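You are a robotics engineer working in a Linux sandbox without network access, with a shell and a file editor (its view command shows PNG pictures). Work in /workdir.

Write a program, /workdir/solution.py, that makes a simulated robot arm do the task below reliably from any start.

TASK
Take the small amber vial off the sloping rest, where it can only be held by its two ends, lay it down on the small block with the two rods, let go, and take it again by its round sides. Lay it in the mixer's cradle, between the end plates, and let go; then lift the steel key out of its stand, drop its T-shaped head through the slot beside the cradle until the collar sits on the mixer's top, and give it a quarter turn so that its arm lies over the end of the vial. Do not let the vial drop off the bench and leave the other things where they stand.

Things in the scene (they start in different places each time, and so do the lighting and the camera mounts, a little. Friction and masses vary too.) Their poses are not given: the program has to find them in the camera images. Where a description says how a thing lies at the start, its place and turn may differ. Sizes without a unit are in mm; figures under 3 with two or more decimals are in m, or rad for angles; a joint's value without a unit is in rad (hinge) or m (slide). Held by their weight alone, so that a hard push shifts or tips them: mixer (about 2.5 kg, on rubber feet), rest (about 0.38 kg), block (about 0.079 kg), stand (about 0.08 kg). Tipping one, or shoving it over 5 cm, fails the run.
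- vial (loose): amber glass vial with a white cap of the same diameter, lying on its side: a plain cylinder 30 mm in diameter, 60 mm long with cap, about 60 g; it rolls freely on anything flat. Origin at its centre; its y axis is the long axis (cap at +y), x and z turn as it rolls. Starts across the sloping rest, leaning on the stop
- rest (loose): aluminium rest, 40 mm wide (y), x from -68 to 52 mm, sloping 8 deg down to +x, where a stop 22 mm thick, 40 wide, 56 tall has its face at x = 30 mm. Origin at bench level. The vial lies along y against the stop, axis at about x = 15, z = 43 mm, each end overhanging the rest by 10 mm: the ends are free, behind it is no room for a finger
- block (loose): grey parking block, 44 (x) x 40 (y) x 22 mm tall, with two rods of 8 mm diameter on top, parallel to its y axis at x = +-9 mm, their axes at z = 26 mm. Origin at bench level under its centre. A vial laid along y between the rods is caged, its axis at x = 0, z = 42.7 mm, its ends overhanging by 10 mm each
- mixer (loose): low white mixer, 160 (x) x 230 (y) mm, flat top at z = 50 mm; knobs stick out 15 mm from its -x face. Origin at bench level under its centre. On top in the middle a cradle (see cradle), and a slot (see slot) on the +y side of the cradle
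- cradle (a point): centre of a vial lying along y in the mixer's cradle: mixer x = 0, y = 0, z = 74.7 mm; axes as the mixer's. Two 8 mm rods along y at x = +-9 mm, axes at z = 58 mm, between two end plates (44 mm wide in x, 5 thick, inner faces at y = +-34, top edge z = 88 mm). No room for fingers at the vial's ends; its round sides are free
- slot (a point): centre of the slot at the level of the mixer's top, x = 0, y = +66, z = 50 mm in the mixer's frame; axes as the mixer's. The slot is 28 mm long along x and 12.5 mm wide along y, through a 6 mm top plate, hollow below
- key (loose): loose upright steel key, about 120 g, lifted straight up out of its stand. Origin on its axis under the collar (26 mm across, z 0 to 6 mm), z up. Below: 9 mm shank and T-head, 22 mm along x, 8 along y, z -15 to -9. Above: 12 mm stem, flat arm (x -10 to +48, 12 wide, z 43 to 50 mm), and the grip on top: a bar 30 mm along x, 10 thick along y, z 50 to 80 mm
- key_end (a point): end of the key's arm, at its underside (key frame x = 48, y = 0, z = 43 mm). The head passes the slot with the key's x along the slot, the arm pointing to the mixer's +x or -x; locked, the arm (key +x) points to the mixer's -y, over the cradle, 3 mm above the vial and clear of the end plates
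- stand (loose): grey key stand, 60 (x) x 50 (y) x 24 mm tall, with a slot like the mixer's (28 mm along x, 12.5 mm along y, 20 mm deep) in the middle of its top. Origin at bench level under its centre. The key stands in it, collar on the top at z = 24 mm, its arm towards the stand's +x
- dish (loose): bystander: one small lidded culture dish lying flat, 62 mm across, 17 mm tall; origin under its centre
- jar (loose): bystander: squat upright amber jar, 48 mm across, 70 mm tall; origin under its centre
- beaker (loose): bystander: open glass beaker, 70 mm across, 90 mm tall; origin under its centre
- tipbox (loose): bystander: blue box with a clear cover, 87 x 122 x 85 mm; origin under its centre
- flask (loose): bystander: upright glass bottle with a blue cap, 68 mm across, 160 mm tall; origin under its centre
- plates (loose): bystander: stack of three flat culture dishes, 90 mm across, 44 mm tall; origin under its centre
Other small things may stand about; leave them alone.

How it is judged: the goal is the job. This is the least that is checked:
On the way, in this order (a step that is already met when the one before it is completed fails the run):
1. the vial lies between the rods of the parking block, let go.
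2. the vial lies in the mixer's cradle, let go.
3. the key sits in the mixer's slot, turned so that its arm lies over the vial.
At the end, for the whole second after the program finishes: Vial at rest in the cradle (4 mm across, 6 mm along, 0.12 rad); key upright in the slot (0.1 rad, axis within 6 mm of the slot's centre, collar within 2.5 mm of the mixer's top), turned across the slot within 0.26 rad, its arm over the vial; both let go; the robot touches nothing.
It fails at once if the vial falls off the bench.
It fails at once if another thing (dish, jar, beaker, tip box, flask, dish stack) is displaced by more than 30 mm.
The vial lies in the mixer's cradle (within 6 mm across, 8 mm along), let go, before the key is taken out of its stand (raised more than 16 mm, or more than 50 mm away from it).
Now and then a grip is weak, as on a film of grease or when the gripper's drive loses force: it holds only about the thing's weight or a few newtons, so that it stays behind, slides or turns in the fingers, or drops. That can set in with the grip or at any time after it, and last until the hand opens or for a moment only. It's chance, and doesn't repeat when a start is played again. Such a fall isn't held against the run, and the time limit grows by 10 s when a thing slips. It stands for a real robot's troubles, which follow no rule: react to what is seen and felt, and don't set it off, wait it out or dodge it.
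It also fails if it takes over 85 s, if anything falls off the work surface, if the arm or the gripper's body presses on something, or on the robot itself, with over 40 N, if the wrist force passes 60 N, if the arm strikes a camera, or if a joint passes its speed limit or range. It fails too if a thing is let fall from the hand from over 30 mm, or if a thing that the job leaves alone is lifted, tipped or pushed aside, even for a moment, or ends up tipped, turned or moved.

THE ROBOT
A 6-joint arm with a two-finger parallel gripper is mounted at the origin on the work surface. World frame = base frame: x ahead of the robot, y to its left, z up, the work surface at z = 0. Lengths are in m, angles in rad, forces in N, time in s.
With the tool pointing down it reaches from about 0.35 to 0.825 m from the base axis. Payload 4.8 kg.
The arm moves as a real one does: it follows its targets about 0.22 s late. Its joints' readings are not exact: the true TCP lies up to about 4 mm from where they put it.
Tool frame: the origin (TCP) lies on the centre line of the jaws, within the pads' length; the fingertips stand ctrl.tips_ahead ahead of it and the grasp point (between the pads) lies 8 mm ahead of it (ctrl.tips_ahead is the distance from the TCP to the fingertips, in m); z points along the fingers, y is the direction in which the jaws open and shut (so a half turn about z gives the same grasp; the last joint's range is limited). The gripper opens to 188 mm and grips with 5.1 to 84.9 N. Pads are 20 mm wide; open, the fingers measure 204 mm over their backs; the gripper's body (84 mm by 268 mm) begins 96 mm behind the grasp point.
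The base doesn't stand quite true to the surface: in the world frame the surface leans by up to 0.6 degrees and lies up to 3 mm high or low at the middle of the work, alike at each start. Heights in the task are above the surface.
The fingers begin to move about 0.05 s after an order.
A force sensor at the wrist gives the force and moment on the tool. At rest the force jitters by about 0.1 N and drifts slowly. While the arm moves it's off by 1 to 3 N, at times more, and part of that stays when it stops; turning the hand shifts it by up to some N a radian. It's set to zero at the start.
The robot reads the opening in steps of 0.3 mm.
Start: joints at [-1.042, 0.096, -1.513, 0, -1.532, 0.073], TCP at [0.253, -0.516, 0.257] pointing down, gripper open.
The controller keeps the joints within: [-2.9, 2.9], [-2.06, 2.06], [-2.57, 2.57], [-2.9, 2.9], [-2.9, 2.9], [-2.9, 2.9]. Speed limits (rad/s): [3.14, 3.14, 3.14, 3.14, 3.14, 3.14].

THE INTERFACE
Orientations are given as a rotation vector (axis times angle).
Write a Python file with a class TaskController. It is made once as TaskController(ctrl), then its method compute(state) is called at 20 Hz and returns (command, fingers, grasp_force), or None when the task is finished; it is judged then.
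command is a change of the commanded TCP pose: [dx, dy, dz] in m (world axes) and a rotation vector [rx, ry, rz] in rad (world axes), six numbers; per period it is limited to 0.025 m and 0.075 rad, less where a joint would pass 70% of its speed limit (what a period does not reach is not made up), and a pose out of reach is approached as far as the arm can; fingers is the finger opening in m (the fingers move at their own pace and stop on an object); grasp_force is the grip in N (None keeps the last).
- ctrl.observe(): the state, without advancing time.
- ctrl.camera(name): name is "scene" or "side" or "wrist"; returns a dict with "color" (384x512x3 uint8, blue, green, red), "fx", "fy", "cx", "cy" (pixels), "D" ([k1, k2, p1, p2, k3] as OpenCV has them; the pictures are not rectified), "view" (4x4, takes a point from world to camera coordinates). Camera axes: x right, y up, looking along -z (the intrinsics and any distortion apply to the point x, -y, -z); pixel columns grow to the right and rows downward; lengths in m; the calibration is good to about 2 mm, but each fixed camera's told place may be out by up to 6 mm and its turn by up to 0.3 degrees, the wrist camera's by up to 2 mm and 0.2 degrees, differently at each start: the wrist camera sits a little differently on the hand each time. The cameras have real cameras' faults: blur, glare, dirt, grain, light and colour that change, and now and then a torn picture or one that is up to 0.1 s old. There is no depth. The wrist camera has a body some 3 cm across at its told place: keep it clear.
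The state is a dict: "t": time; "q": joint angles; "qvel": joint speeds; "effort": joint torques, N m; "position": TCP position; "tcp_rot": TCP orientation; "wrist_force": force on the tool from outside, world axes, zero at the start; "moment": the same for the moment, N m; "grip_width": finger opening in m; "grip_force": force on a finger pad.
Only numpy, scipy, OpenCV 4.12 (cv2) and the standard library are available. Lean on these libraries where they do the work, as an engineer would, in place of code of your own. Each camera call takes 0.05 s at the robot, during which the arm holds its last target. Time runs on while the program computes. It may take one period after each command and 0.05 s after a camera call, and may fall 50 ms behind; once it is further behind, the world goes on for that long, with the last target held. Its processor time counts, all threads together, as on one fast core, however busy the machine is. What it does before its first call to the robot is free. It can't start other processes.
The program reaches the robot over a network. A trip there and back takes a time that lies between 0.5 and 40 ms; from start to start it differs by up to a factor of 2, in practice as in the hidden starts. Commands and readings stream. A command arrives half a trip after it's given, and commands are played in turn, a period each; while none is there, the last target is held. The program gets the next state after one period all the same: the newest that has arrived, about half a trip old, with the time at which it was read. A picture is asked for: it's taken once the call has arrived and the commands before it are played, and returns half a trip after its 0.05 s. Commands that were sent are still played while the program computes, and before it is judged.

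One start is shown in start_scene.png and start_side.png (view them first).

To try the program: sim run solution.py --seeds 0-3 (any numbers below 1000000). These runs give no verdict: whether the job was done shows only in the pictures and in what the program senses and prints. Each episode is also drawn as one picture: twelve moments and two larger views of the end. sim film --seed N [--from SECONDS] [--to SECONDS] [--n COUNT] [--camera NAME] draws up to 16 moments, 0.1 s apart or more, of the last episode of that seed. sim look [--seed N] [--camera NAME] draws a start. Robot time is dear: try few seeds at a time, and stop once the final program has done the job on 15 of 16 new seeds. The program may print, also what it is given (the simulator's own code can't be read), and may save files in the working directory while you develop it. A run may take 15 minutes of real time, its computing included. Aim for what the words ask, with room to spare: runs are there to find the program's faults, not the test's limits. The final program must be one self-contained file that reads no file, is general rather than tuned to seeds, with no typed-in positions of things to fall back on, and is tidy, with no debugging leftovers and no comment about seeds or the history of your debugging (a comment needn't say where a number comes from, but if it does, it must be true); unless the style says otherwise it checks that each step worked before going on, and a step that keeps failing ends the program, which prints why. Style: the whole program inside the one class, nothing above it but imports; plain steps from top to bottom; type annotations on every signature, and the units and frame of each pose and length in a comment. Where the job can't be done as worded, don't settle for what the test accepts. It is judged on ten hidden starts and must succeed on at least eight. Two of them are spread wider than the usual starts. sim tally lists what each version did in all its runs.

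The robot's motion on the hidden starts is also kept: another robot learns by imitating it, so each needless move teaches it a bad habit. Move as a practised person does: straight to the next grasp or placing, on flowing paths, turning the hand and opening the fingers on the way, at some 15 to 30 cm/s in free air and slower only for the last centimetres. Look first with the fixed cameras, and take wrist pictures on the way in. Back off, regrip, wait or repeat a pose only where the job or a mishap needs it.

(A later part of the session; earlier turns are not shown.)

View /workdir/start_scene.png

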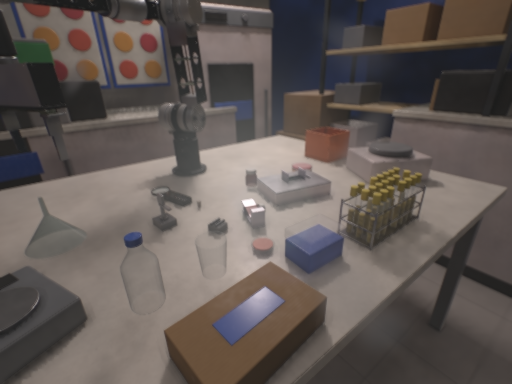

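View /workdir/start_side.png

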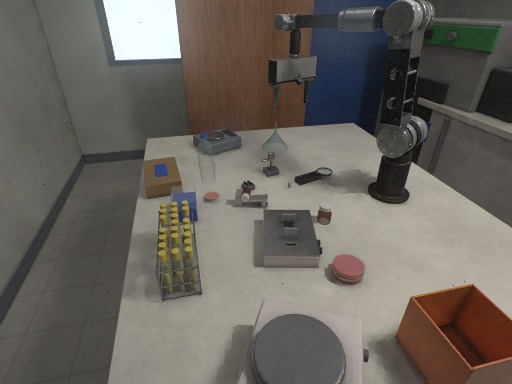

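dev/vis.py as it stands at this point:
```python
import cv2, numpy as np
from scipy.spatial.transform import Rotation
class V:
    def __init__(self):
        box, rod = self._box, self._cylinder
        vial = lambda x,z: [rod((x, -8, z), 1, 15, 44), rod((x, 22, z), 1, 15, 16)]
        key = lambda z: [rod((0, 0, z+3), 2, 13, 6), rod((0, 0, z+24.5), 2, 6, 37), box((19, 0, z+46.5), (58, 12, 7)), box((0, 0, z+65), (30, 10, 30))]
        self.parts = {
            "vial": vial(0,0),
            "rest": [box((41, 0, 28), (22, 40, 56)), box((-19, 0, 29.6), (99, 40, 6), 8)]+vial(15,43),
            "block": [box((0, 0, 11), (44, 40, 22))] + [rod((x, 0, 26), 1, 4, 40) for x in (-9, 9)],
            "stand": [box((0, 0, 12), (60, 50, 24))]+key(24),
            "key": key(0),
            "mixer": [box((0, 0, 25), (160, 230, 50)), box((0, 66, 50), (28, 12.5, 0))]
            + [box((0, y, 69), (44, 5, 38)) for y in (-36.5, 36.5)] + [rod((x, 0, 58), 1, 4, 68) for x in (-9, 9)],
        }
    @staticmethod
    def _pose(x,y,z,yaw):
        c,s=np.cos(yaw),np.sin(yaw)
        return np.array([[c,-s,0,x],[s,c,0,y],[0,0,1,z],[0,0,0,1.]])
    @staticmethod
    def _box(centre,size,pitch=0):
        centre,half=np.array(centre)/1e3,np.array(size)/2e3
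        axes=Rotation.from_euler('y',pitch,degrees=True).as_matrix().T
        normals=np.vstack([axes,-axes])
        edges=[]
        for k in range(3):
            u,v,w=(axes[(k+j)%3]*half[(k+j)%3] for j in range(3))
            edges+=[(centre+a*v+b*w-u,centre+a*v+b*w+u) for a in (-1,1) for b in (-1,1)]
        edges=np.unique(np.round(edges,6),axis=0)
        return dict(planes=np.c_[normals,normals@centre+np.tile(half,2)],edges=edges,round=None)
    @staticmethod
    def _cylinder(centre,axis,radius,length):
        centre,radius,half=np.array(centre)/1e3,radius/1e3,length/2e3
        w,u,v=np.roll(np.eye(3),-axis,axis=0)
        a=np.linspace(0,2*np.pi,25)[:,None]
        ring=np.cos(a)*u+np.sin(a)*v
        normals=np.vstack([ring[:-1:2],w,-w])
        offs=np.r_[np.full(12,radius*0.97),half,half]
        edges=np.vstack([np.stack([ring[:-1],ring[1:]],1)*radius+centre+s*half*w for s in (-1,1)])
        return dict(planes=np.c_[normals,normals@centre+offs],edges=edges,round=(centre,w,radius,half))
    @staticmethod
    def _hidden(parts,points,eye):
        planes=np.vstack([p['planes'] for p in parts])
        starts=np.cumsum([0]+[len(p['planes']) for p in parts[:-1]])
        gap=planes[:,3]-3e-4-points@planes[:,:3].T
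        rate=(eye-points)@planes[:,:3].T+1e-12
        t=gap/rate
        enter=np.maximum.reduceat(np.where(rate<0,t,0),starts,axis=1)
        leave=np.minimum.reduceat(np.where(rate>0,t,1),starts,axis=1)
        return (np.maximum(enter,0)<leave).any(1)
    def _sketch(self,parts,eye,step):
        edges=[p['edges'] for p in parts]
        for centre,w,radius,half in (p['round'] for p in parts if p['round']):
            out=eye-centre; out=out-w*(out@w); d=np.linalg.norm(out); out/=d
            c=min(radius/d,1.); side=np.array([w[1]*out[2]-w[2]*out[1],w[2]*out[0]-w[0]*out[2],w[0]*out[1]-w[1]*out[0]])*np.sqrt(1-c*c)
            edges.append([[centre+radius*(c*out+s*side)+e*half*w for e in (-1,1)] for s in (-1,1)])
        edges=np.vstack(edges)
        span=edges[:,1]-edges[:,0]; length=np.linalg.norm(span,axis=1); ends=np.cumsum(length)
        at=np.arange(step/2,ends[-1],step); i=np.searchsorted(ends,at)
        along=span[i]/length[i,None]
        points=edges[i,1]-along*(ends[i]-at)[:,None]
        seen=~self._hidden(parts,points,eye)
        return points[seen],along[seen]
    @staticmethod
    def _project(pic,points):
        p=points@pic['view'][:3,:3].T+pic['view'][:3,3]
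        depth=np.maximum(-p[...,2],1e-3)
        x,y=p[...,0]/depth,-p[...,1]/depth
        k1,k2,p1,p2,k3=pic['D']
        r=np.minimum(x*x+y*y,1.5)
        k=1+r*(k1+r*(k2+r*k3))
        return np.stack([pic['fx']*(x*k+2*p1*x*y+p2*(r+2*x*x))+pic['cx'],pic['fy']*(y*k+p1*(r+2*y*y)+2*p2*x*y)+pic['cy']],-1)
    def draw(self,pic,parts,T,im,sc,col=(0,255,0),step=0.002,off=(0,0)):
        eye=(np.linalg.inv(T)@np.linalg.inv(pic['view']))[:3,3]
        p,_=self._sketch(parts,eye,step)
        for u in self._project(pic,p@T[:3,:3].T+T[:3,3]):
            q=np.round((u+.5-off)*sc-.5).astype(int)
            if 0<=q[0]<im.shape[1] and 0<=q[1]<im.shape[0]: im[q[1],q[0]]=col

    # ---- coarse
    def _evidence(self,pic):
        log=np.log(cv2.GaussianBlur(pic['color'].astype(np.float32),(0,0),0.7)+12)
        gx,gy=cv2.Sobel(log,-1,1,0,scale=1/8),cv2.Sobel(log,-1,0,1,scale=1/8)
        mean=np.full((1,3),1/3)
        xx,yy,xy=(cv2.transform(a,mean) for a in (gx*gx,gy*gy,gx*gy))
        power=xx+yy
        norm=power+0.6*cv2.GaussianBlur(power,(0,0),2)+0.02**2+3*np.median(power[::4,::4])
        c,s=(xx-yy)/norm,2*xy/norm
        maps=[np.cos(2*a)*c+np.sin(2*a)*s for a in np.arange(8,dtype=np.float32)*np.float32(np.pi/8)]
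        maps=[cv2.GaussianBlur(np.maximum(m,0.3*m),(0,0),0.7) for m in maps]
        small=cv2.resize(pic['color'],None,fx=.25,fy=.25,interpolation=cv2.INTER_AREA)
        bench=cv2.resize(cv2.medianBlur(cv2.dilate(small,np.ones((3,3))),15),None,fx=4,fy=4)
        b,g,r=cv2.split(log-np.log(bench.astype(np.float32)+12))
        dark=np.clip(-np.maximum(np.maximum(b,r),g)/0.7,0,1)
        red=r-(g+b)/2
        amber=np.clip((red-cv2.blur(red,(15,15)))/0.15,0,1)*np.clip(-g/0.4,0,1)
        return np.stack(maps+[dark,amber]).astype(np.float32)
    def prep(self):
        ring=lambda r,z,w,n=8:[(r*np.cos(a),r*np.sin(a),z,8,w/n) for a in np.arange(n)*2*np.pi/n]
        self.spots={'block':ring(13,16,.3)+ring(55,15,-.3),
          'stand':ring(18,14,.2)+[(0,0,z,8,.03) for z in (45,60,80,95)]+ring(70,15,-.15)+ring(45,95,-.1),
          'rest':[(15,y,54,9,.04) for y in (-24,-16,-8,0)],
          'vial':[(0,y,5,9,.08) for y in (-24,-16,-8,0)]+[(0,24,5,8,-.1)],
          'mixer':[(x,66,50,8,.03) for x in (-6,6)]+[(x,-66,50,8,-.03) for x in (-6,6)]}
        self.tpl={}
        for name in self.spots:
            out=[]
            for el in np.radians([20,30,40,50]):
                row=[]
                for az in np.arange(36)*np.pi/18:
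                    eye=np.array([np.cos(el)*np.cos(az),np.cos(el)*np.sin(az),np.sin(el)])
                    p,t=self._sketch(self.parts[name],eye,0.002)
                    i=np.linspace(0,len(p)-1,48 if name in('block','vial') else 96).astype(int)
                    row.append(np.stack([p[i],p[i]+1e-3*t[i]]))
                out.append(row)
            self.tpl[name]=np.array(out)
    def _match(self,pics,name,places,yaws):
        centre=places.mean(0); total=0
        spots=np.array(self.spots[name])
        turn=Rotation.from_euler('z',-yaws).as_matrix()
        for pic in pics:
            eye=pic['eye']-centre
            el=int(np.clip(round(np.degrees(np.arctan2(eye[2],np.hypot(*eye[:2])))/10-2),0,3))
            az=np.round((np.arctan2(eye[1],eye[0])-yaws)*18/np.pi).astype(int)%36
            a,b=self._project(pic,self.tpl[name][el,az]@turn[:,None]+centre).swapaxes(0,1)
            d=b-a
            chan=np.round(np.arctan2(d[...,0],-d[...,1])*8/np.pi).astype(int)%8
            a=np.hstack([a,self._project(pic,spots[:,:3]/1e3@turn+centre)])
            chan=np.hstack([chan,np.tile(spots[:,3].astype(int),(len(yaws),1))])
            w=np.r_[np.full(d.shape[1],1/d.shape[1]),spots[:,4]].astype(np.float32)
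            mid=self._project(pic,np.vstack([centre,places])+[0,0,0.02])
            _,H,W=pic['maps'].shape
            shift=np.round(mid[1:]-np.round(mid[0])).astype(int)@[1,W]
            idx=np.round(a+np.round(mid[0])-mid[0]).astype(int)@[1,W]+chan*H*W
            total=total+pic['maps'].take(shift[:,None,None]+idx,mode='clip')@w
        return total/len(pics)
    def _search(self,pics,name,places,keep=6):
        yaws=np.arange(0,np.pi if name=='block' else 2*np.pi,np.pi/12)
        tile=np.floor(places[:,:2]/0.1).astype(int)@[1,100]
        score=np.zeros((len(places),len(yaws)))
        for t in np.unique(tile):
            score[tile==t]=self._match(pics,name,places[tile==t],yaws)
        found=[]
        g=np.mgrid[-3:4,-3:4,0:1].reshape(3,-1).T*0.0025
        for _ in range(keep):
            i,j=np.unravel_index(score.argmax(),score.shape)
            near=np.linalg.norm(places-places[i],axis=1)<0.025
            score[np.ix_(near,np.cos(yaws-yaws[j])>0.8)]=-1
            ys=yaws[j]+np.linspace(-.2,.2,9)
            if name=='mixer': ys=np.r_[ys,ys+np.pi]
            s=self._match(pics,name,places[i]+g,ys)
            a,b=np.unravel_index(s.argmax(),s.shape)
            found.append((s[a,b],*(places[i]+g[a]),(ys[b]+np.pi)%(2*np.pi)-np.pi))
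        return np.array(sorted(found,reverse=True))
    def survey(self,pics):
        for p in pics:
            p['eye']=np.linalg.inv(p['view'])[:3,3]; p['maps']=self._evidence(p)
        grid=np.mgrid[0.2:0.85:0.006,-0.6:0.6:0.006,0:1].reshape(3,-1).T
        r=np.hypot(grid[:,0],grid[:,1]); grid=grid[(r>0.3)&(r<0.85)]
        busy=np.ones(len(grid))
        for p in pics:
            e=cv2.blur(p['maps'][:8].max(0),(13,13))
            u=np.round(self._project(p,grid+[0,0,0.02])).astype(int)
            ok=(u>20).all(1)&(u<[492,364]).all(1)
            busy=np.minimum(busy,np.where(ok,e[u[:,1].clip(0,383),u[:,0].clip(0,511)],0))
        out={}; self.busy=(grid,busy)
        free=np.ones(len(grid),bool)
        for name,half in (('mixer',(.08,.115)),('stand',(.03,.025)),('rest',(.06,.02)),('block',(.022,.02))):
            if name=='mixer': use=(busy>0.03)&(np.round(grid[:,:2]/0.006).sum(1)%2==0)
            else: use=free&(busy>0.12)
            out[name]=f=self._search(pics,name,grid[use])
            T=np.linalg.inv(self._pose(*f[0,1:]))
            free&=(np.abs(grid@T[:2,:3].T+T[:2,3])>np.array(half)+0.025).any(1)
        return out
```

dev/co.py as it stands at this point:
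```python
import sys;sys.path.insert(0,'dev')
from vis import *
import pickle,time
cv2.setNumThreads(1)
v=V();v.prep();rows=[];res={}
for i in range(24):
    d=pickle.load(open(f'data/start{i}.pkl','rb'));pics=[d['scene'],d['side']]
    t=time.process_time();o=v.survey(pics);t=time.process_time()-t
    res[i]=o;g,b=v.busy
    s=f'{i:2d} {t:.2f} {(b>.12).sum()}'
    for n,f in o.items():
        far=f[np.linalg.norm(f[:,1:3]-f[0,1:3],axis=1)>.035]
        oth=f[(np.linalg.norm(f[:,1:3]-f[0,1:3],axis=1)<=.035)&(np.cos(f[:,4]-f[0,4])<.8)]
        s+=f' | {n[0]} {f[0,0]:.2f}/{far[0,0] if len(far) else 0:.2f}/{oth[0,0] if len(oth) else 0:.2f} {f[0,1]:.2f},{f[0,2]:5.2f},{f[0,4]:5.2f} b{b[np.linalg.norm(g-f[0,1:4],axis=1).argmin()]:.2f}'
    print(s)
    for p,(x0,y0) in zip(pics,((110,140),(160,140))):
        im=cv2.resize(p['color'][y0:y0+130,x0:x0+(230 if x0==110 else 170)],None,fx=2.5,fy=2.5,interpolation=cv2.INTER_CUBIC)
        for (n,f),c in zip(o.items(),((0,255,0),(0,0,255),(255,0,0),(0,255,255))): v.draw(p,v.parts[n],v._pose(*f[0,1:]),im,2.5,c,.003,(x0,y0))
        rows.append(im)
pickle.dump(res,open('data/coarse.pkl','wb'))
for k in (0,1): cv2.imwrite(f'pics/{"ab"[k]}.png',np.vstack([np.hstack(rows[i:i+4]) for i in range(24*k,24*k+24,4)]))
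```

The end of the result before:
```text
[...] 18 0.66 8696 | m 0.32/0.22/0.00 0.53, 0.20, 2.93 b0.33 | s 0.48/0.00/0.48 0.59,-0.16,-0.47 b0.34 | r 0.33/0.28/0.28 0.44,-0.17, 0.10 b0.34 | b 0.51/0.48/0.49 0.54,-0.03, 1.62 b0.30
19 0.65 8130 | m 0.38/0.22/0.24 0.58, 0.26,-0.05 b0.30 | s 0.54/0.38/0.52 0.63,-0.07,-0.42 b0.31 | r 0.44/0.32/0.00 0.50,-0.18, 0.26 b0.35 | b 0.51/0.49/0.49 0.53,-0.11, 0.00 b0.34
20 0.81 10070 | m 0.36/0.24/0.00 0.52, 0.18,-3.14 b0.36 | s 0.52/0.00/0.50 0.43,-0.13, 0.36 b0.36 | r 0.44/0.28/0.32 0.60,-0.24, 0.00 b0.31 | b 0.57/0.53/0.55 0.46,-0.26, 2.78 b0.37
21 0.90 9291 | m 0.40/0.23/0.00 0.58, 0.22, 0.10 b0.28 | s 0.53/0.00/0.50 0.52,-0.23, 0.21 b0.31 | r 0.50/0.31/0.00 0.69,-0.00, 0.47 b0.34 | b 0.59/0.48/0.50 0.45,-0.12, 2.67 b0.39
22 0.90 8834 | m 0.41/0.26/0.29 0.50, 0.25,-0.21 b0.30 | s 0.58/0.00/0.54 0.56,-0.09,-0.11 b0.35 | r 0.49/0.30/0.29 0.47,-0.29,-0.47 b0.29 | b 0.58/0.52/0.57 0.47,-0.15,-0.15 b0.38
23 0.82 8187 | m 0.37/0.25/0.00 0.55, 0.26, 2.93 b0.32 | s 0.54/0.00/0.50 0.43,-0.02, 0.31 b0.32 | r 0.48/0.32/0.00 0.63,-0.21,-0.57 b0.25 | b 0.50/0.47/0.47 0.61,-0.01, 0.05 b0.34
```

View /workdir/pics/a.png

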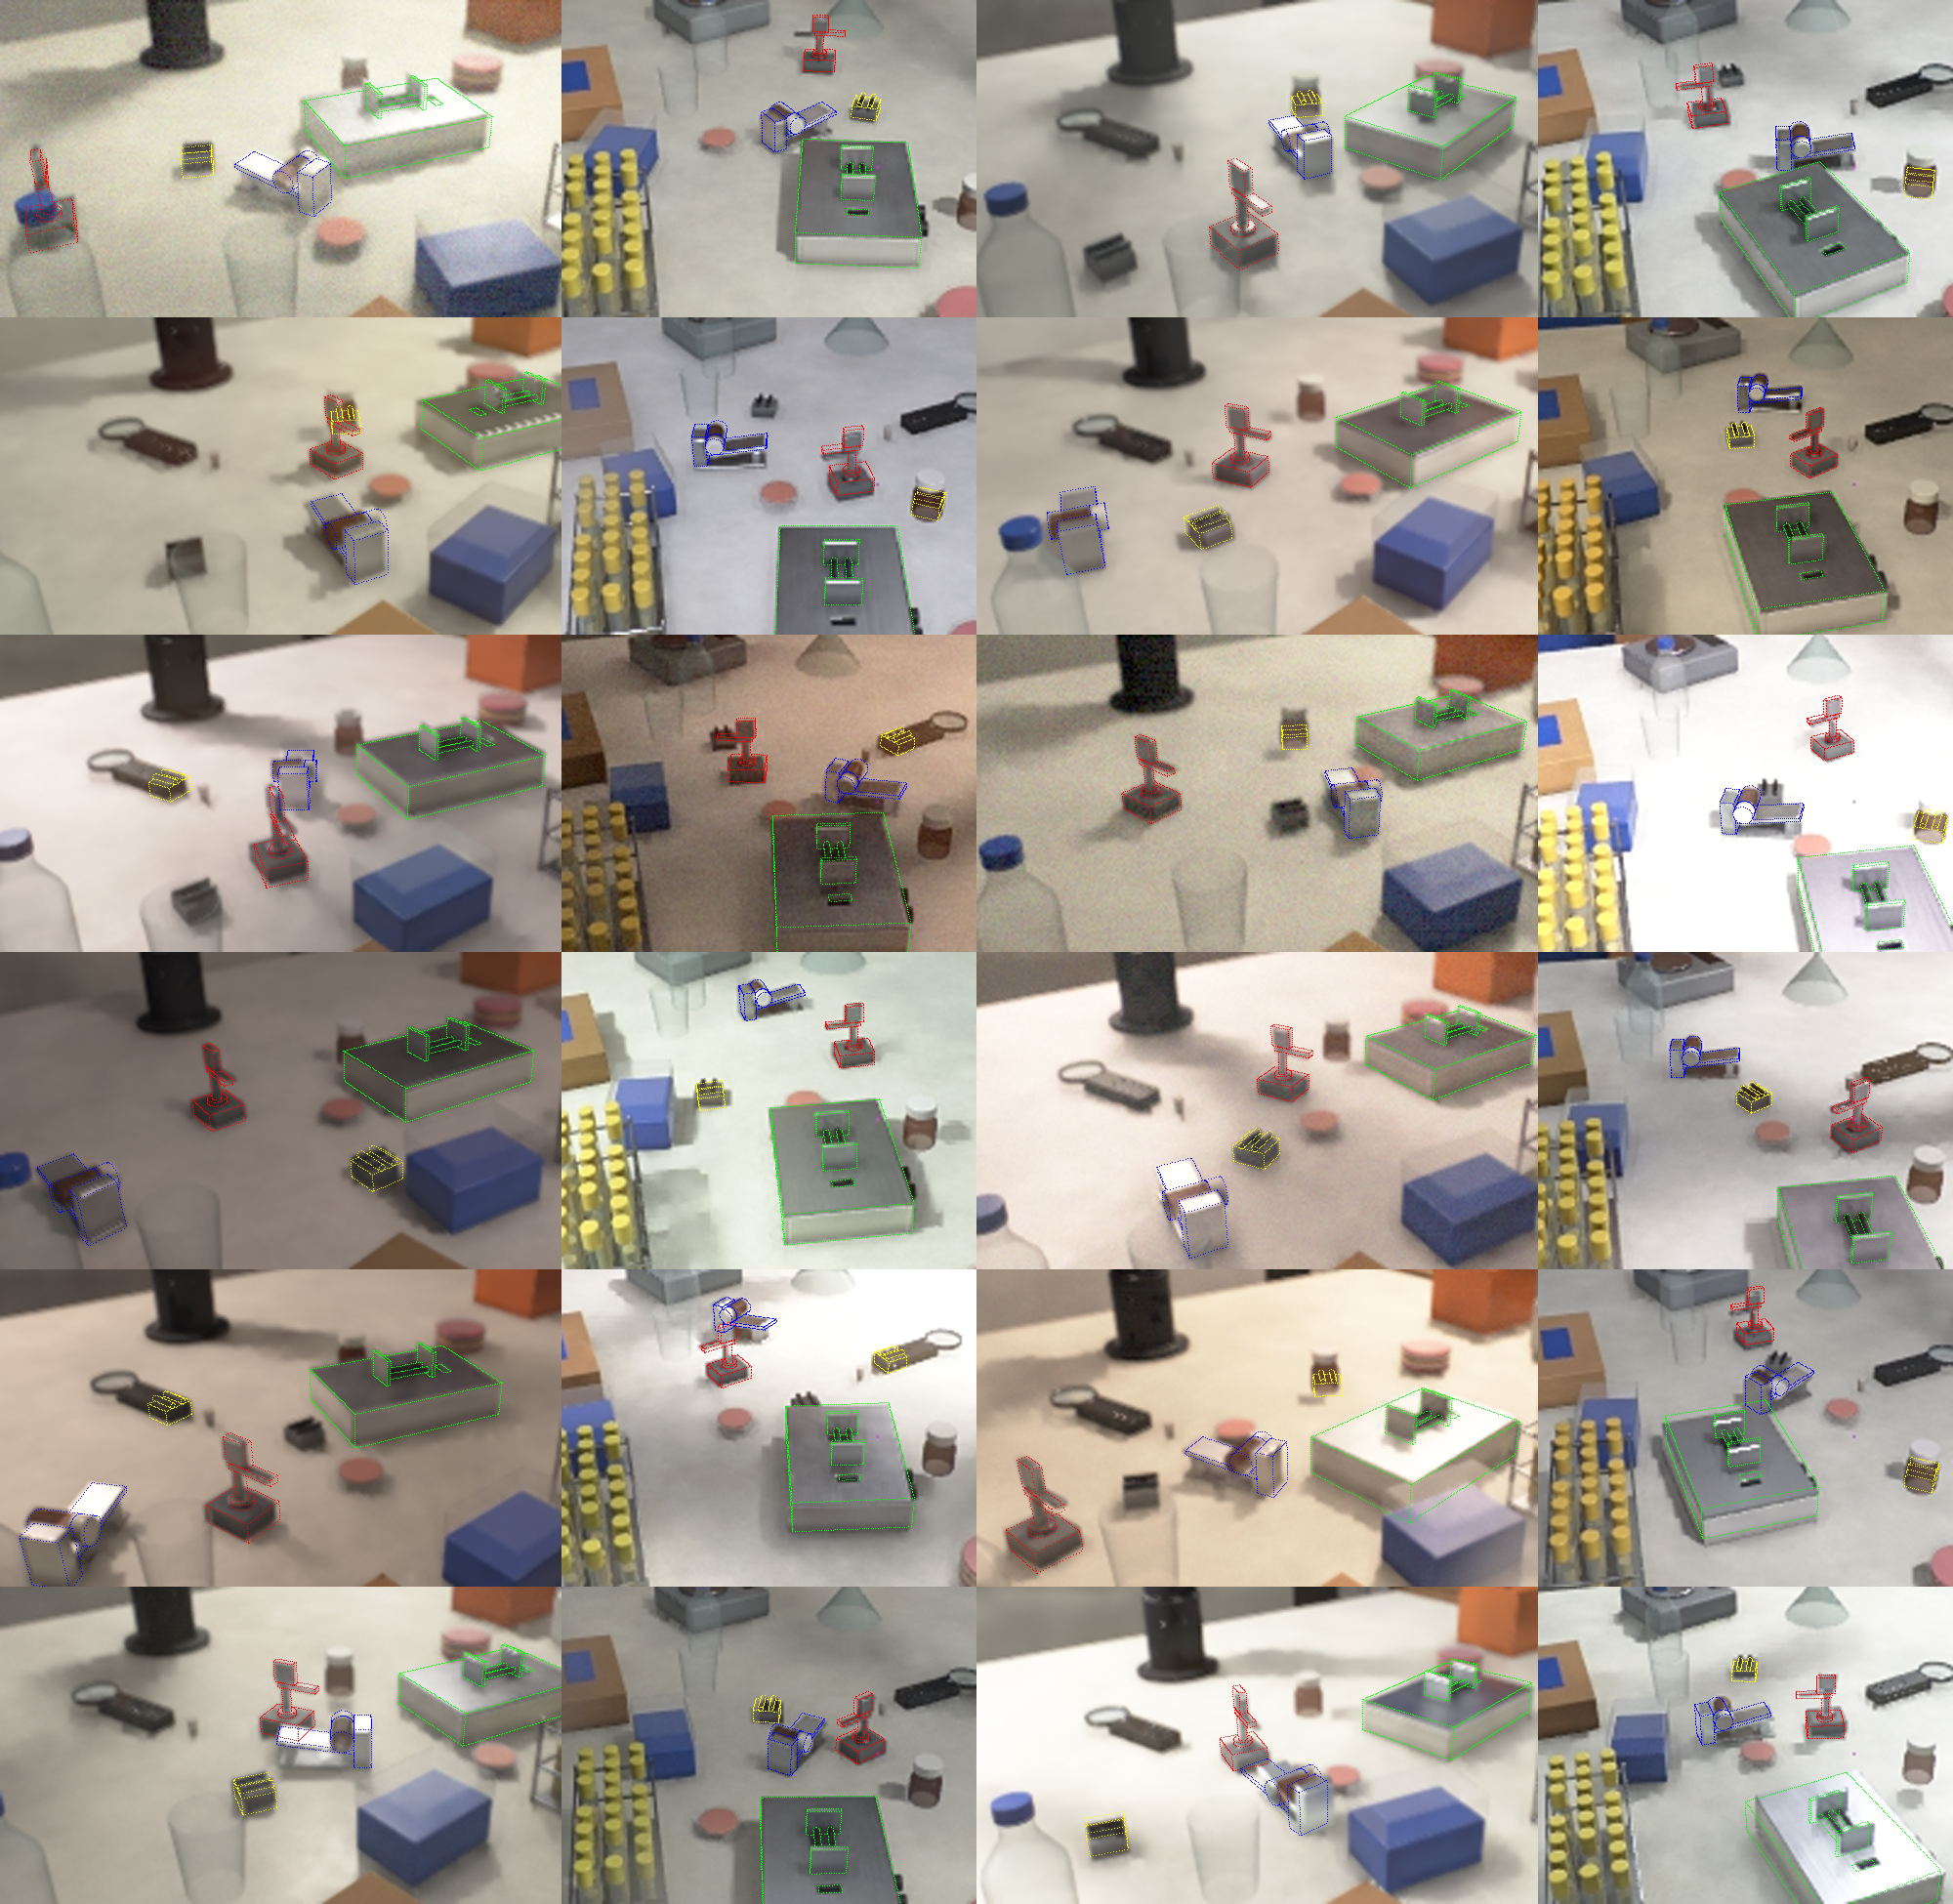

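```bash
cd /workdir; python3 - <<'E'
s=open('dev/vis.py').read()
s=s.replace('''            "key": key(0),''','''            "key": key(0),
            "jar": [rod((0,0,27),2,24,54),rod((0,0,62),2,23,16)],''')
s=s.replace("np.stack(maps+[dark,amber])","np.stack(maps+[dark,1-dark,amber,spot])")
s=s.replace("        red=r-","        spot=np.clip((cv2.blur(g,(13,13))-g)/0.4,-1,1)\n        red=r-")
s=s.replace("g)/0.7,0,1)","g)/0.9,0,1)")
a=s.index("        ring=lambda");b=s.index("        self.tpl={}")
s=s[:a]+'''        ring=lambda r,z,c,w,n=8:[(r*np.cos(a),r*np.sin(a),z,c,w/n) for a in np.arange(n)*2*np.pi/n]
        self.spots={'block':ring(12,20,8,.4)+ring(52,12,9,.6,12),
          'stand':ring(18,14,8,.2)+[(0,0,z,8,.03) for z in (45,60,80,95)]+ring(70,15,9,.15)+ring(45,95,9,.1)
             +[(s*x,0,70,11,s*.03) for x in (28,40) for s in (-1,1)],
          'rest':[(15,y,54,10,.04) for y in (-24,-16,-8,0)],
          'jar':ring(10,30,10,.2)+ring(10,66,9,.1),
          'vial':[(0,y,5,10,.08) for y in (-24,-16,-8,0)]+[(0,24,5,9,.1)],
          'mixer':[(x,s*66,50,11,s*.03) for x in (-6,6) for s in (-1,1)]}
'''+s[b:]
s=s.replace("np.arange(0,np.pi if name=='block' else 2*np.pi,np.pi/12)","np.arange({'block':12,'jar':1}.get(name,24))*np.pi/12")
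s=s.replace("if name=='mixer': ys","if name in('mixer','stand'): ys")
s=s.replace("('rest',(.06,.02)),","('rest',(.06,.02)),('jar',(.024,.024)),")
s=s.replace("busy>0.12","busy>0.15").replace("busy>0.03","busy>0.1")
s=s.replace("        return out\n",'''            T=np.linalg.inv(T)
            for p in pics:
                mask=np.zeros((384,512),np.uint8)
                for part in self.parts[name]:
                    cv2.fillConvexPoly(mask,cv2.convexHull(np.round(self._project(p,part['edges'].reshape(-1,3)@T[:3,:3].T+T[:3,3])).astype(np.int32)),1)
                p['maps'][:,cv2.dilate(mask,np.ones((3,3)))>0]=np.array([.15]*8+[.5,.8,0,0])[:,None]
        return out
''')
open('dev/vis.py','w').write(s)
E
sed -i 's/(255,0,0),(0,255,255)/(255,0,0),(255,0,255),(0,255,255)/; s/ b{b\[np.*:.2f}//' dev/co.py
export OMP_NUM_THREADS=1 OPENBLAS_NUM_THREADS=1; python3 dev/co.py
```

View /workdir/pics/b.png

```text
 0 0.61 7220 | m 0.37/0.20/0.00 0.50, 0.11,-0.26 | s 0.73/0.52/0.61 0.44,-0.37,-0.36 | r 0.37/0.29/0.00 0.54,-0.11, 0.37 | j 0.47/0.37/0.00 0.34, 0.16,-0.20 | b 1.20/0.00/1.14 0.40,-0.17, 2.67
 1 0.65 8386 | m 0.38/0.21/0.20 0.56, 0.19, 0.21 | s 0.69/0.00/0.62 0.63,-0.19,-3.14 | r 0.36/0.31/0.00 0.50,-0.01,-0.21 | j 0.54/0.38/0.00 0.36, 0.11,-0.20 | b 1.12/1.01/1.09 0.57,-0.32, 0.10
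 2 0.61 8140 | m 0.33/0.25/0.00 0.58, 0.27,-0.16 | s 0.71/0.00/0.66 0.50, 0.00, 0.11 | r 0.43/0.31/0.34 0.68,-0.12,-0.21 | j 0.40/0.36/0.00 0.40, 0.10,-0.10 | b 1.19/1.06/1.13 0.58,-0.27, 2.72
 3 0.68 9030 | m 0.39/0.22/0.27 0.55, 0.17, 0.05 | s 0.82/0.00/0.70 0.46,-0.10, 0.46 | r 0.42/0.29/0.28 0.49,-0.33,-0.31 | j 0.62/0.36/0.00 0.35, 0.10,-0.20 | b 1.20/1.11/1.18 0.56,-0.21,-0.05
 4 0.74 8623 | m 0.35/0.24/0.00 0.55, 0.19,-0.21 | s 0.77/0.00/0.69 0.59,-0.14,-0.26 | r 0.37/0.32/0.00 0.43,-0.02,-0.67 | j 0.55/0.37/0.00 0.37, 0.13, 0.05 | b 1.09/1.07/1.08 0.60,-0.26,-0.15
 5 0.47 5493 | m 0.36/0.22/0.24 0.49, 0.28,-0.10 | s 0.80/0.00/0.70 0.40,-0.19, 0.37 | r 0.40/0.36/0.00 0.58, 0.01,-0.41 | j 0.48/0.36/0.00 0.34, 0.09,-0.20 | b 1.10/0.00/1.07 0.55,-0.07, 2.77
 6 0.65 8621 | m 0.43/0.25/0.28 0.53, 0.16,-0.15 | s 0.80/0.00/0.70 0.41,-0.14, 0.00 | r 0.47/0.33/0.00 0.51,-0.36, 0.05 | j 0.47/0.36/0.00 0.39, 0.11,-0.20 | b 1.08/0.90/1.08 0.67,-0.09, 2.88
 7 0.66 8771 | m 0.39/0.25/0.00 0.51, 0.29,-0.05 | s 0.74/0.00/0.68 0.42, 0.01, 0.37 | r 0.46/0.31/0.00 0.62,-0.25,-0.21 | j 0.60/0.38/0.00 0.37, 0.17,-0.05 | b 1.23/1.01/1.16 0.55,-0.12, 0.47
 8 0.67 9354 | m 0.34/0.24/0.22 0.50, 0.11,-0.21 | s 0.70/0.00/0.70 0.61,-0.22, 0.21 | r 0.43/0.32/0.00 0.55,-0.37,-0.84 | j 0.51/0.42/0.00 0.35, 0.12, 0.05 | b 1.10/1.09/1.10 0.50,-0.06, 0.15
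 9 0.81 8058 | m 0.31/0.22/0.00 0.64, 0.08, 0.11 | s 0.68/0.58/0.68 0.53,-0.36, 0.31 | r 0.33/0.30/0.00 0.54,-0.12, 0.42 | j 0.50/0.36/0.00 0.38, 0.14,-0.20 | b 1.10/1.05/1.04 0.51,-0.24, 2.62
10 0.84 8483 | m 0.41/0.22/0.24 0.59, 0.26,-0.16 | s 0.70/0.00/0.61 0.45,-0.02, 0.42 | r 0.43/0.30/0.00 0.56,-0.03, 0.89 | j 0.55/0.36/0.00 0.40, 0.12,-0.20 | b 1.14/1.06/1.12 0.58,-0.16, 2.83
11 0.96 9363 | m 0.33/0.20/0.26 0.53, 0.22, 0.20 | s 0.74/0.00/0.64 0.45,-0.10,-0.11 | r 0.32/0.30/0.28 0.60,-0.13, 0.06 | j 0.50/0.37/0.00 0.35, 0.07, 0.05 | b 1.17/1.04/1.16 0.54,-0.32, 2.83
12 0.86 9060 | m 0.32/0.21/0.22 0.49, 0.34,-0.16 | s 0.68/0.58/0.56 0.59,-0.01, 3.04 | r 0.45/0.27/0.00 0.55,-0.14,-0.64 | j 0.61/0.36/0.00 0.38, 0.10, 0.00 | b 1.17/1.03/1.16 0.48,-0.22,-0.10
13 0.84 8629 | m 0.36/0.24/0.22 0.55, 0.33,-0.21 | s 0.75/0.00/0.62 0.48,-0.15, 0.41 | r 0.39/0.29/0.00 0.64,-0.14, 0.10 | j 0.55/0.40/0.00 0.41, 0.14, 0.00 | b 1.19/1.06/1.18 0.42,-0.02, 0.36
14 0.77 7385 | m 0.38/0.24/0.00 0.63, 0.16,-0.15 | s 0.81/0.00/0.66 0.52,-0.34,-0.06 | r 0.46/0.30/0.29 0.41,-0.12,-0.57 | j 0.56/0.39/0.00 0.41, 0.16, 0.00 | b 1.19/0.90/1.15 0.63,-0.22, 0.57
15 0.81 7465 | m 0.36/0.21/0.24 0.66, 0.14, 0.16 | s 0.70/0.00/0.65 0.54,-0.14, 0.00 | r 0.40/0.30/0.00 0.56,-0.22, 0.21 | j 0.56/0.40/0.00 0.39, 0.09,-0.20 | b 1.18/1.13/1.10 0.60,-0.31, 2.72
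16 0.91 9538 | m 0.39/0.28/0.00 0.60, 0.21,-0.10 | s 0.73/0.00/0.68 0.65,-0.11, 0.41 | r 0.42/0.29/0.00 0.53,-0.09, 0.57 | j 0.66/0.36/0.00 0.36, 0.07, 0.05 | b 1.15/0.98/1.13 0.56,-0.21, 0.06
17 0.90 9045 | m 0.39/0.25/0.00 0.57, 0.16,-0.21 | s 0.76/0.00/0.67 0.63,-0.18, 0.10 | r 0.42/0.29/0.00 0.51,-0.08, 0.00 | j 0.60/0.39/0.00 0.35, 0.13,-0.20 | b 1.21/0.97/1.20 0.53,-0.34,-0.05
18 0.86 8696 | m 0.33/0.21/0.00 0.53, 0.20, 2.93 | s 0.71/0.55/0.63 0.59,-0.16,-0.42 | r 0.33/0.28/0.28 0.44,-0.17, 0.10 | j 0.54/0.36/0.00 0.35, 0.06,-0.20 | b 1.17/0.96/1.15 0.54,-0.03, 1.68
19 0.86 8130 | m 0.41/0.23/0.30 0.58, 0.26,-0.05 | s 0.77/0.61/0.69 0.63,-0.07,-0.42 | r 0.44/0.32/0.00 0.50,-0.18, 0.26 | j 0.55/0.36/0.00 0.35, 0.07,-0.20 | b 1.16/1.09/1.12 0.53,-0.10, 0.26
20 0.95 10070 | m 0.39/0.23/0.26 0.52, 0.18, 0.00 | s 0.76/0.00/0.68 0.43,-0.13, 0.41 | r 0.44/0.29/0.32 0.60,-0.24, 0.00 | j 0.62/0.37/0.00 0.38, 0.06,-0.20 | b 1.21/1.08/1.19 0.46,-0.25, 2.98
21 0.93 9291 | m 0.42/0.24/0.00 0.58, 0.22, 0.10 | s 0.78/0.00/0.69 0.52,-0.23, 0.21 | r 0.49/0.31/0.00 0.69,-0.00, 0.47 | j 0.60/0.39/0.00 0.40, 0.10,-0.20 | b 1.23/1.08/1.14 0.45,-0.12, 2.72
22 0.85 8834 | m 0.44/0.27/0.29 0.50, 0.25,-0.21 | s 0.85/0.00/0.69 0.56,-0.09,-0.11 | r 0.49/0.30/0.29 0.47,-0.29,-0.47 | j 0.61/0.36/0.00 0.35, 0.11,-0.20 | b 1.23/1.11/1.23 0.47,-0.15, 2.98
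23 0.57 8187 | m 0.40/0.24/0.26 0.55, 0.26,-0.21 | s 0.81/0.00/0.67 0.43,-0.02, 0.21 | r 0.48/0.32/0.00 0.63,-0.21,-0.57 | j 0.49/0.37/0.00 0.39, 0.15,-0.15 | b 1.13/1.07/1.11 0.61,-0.01,-0.05
```

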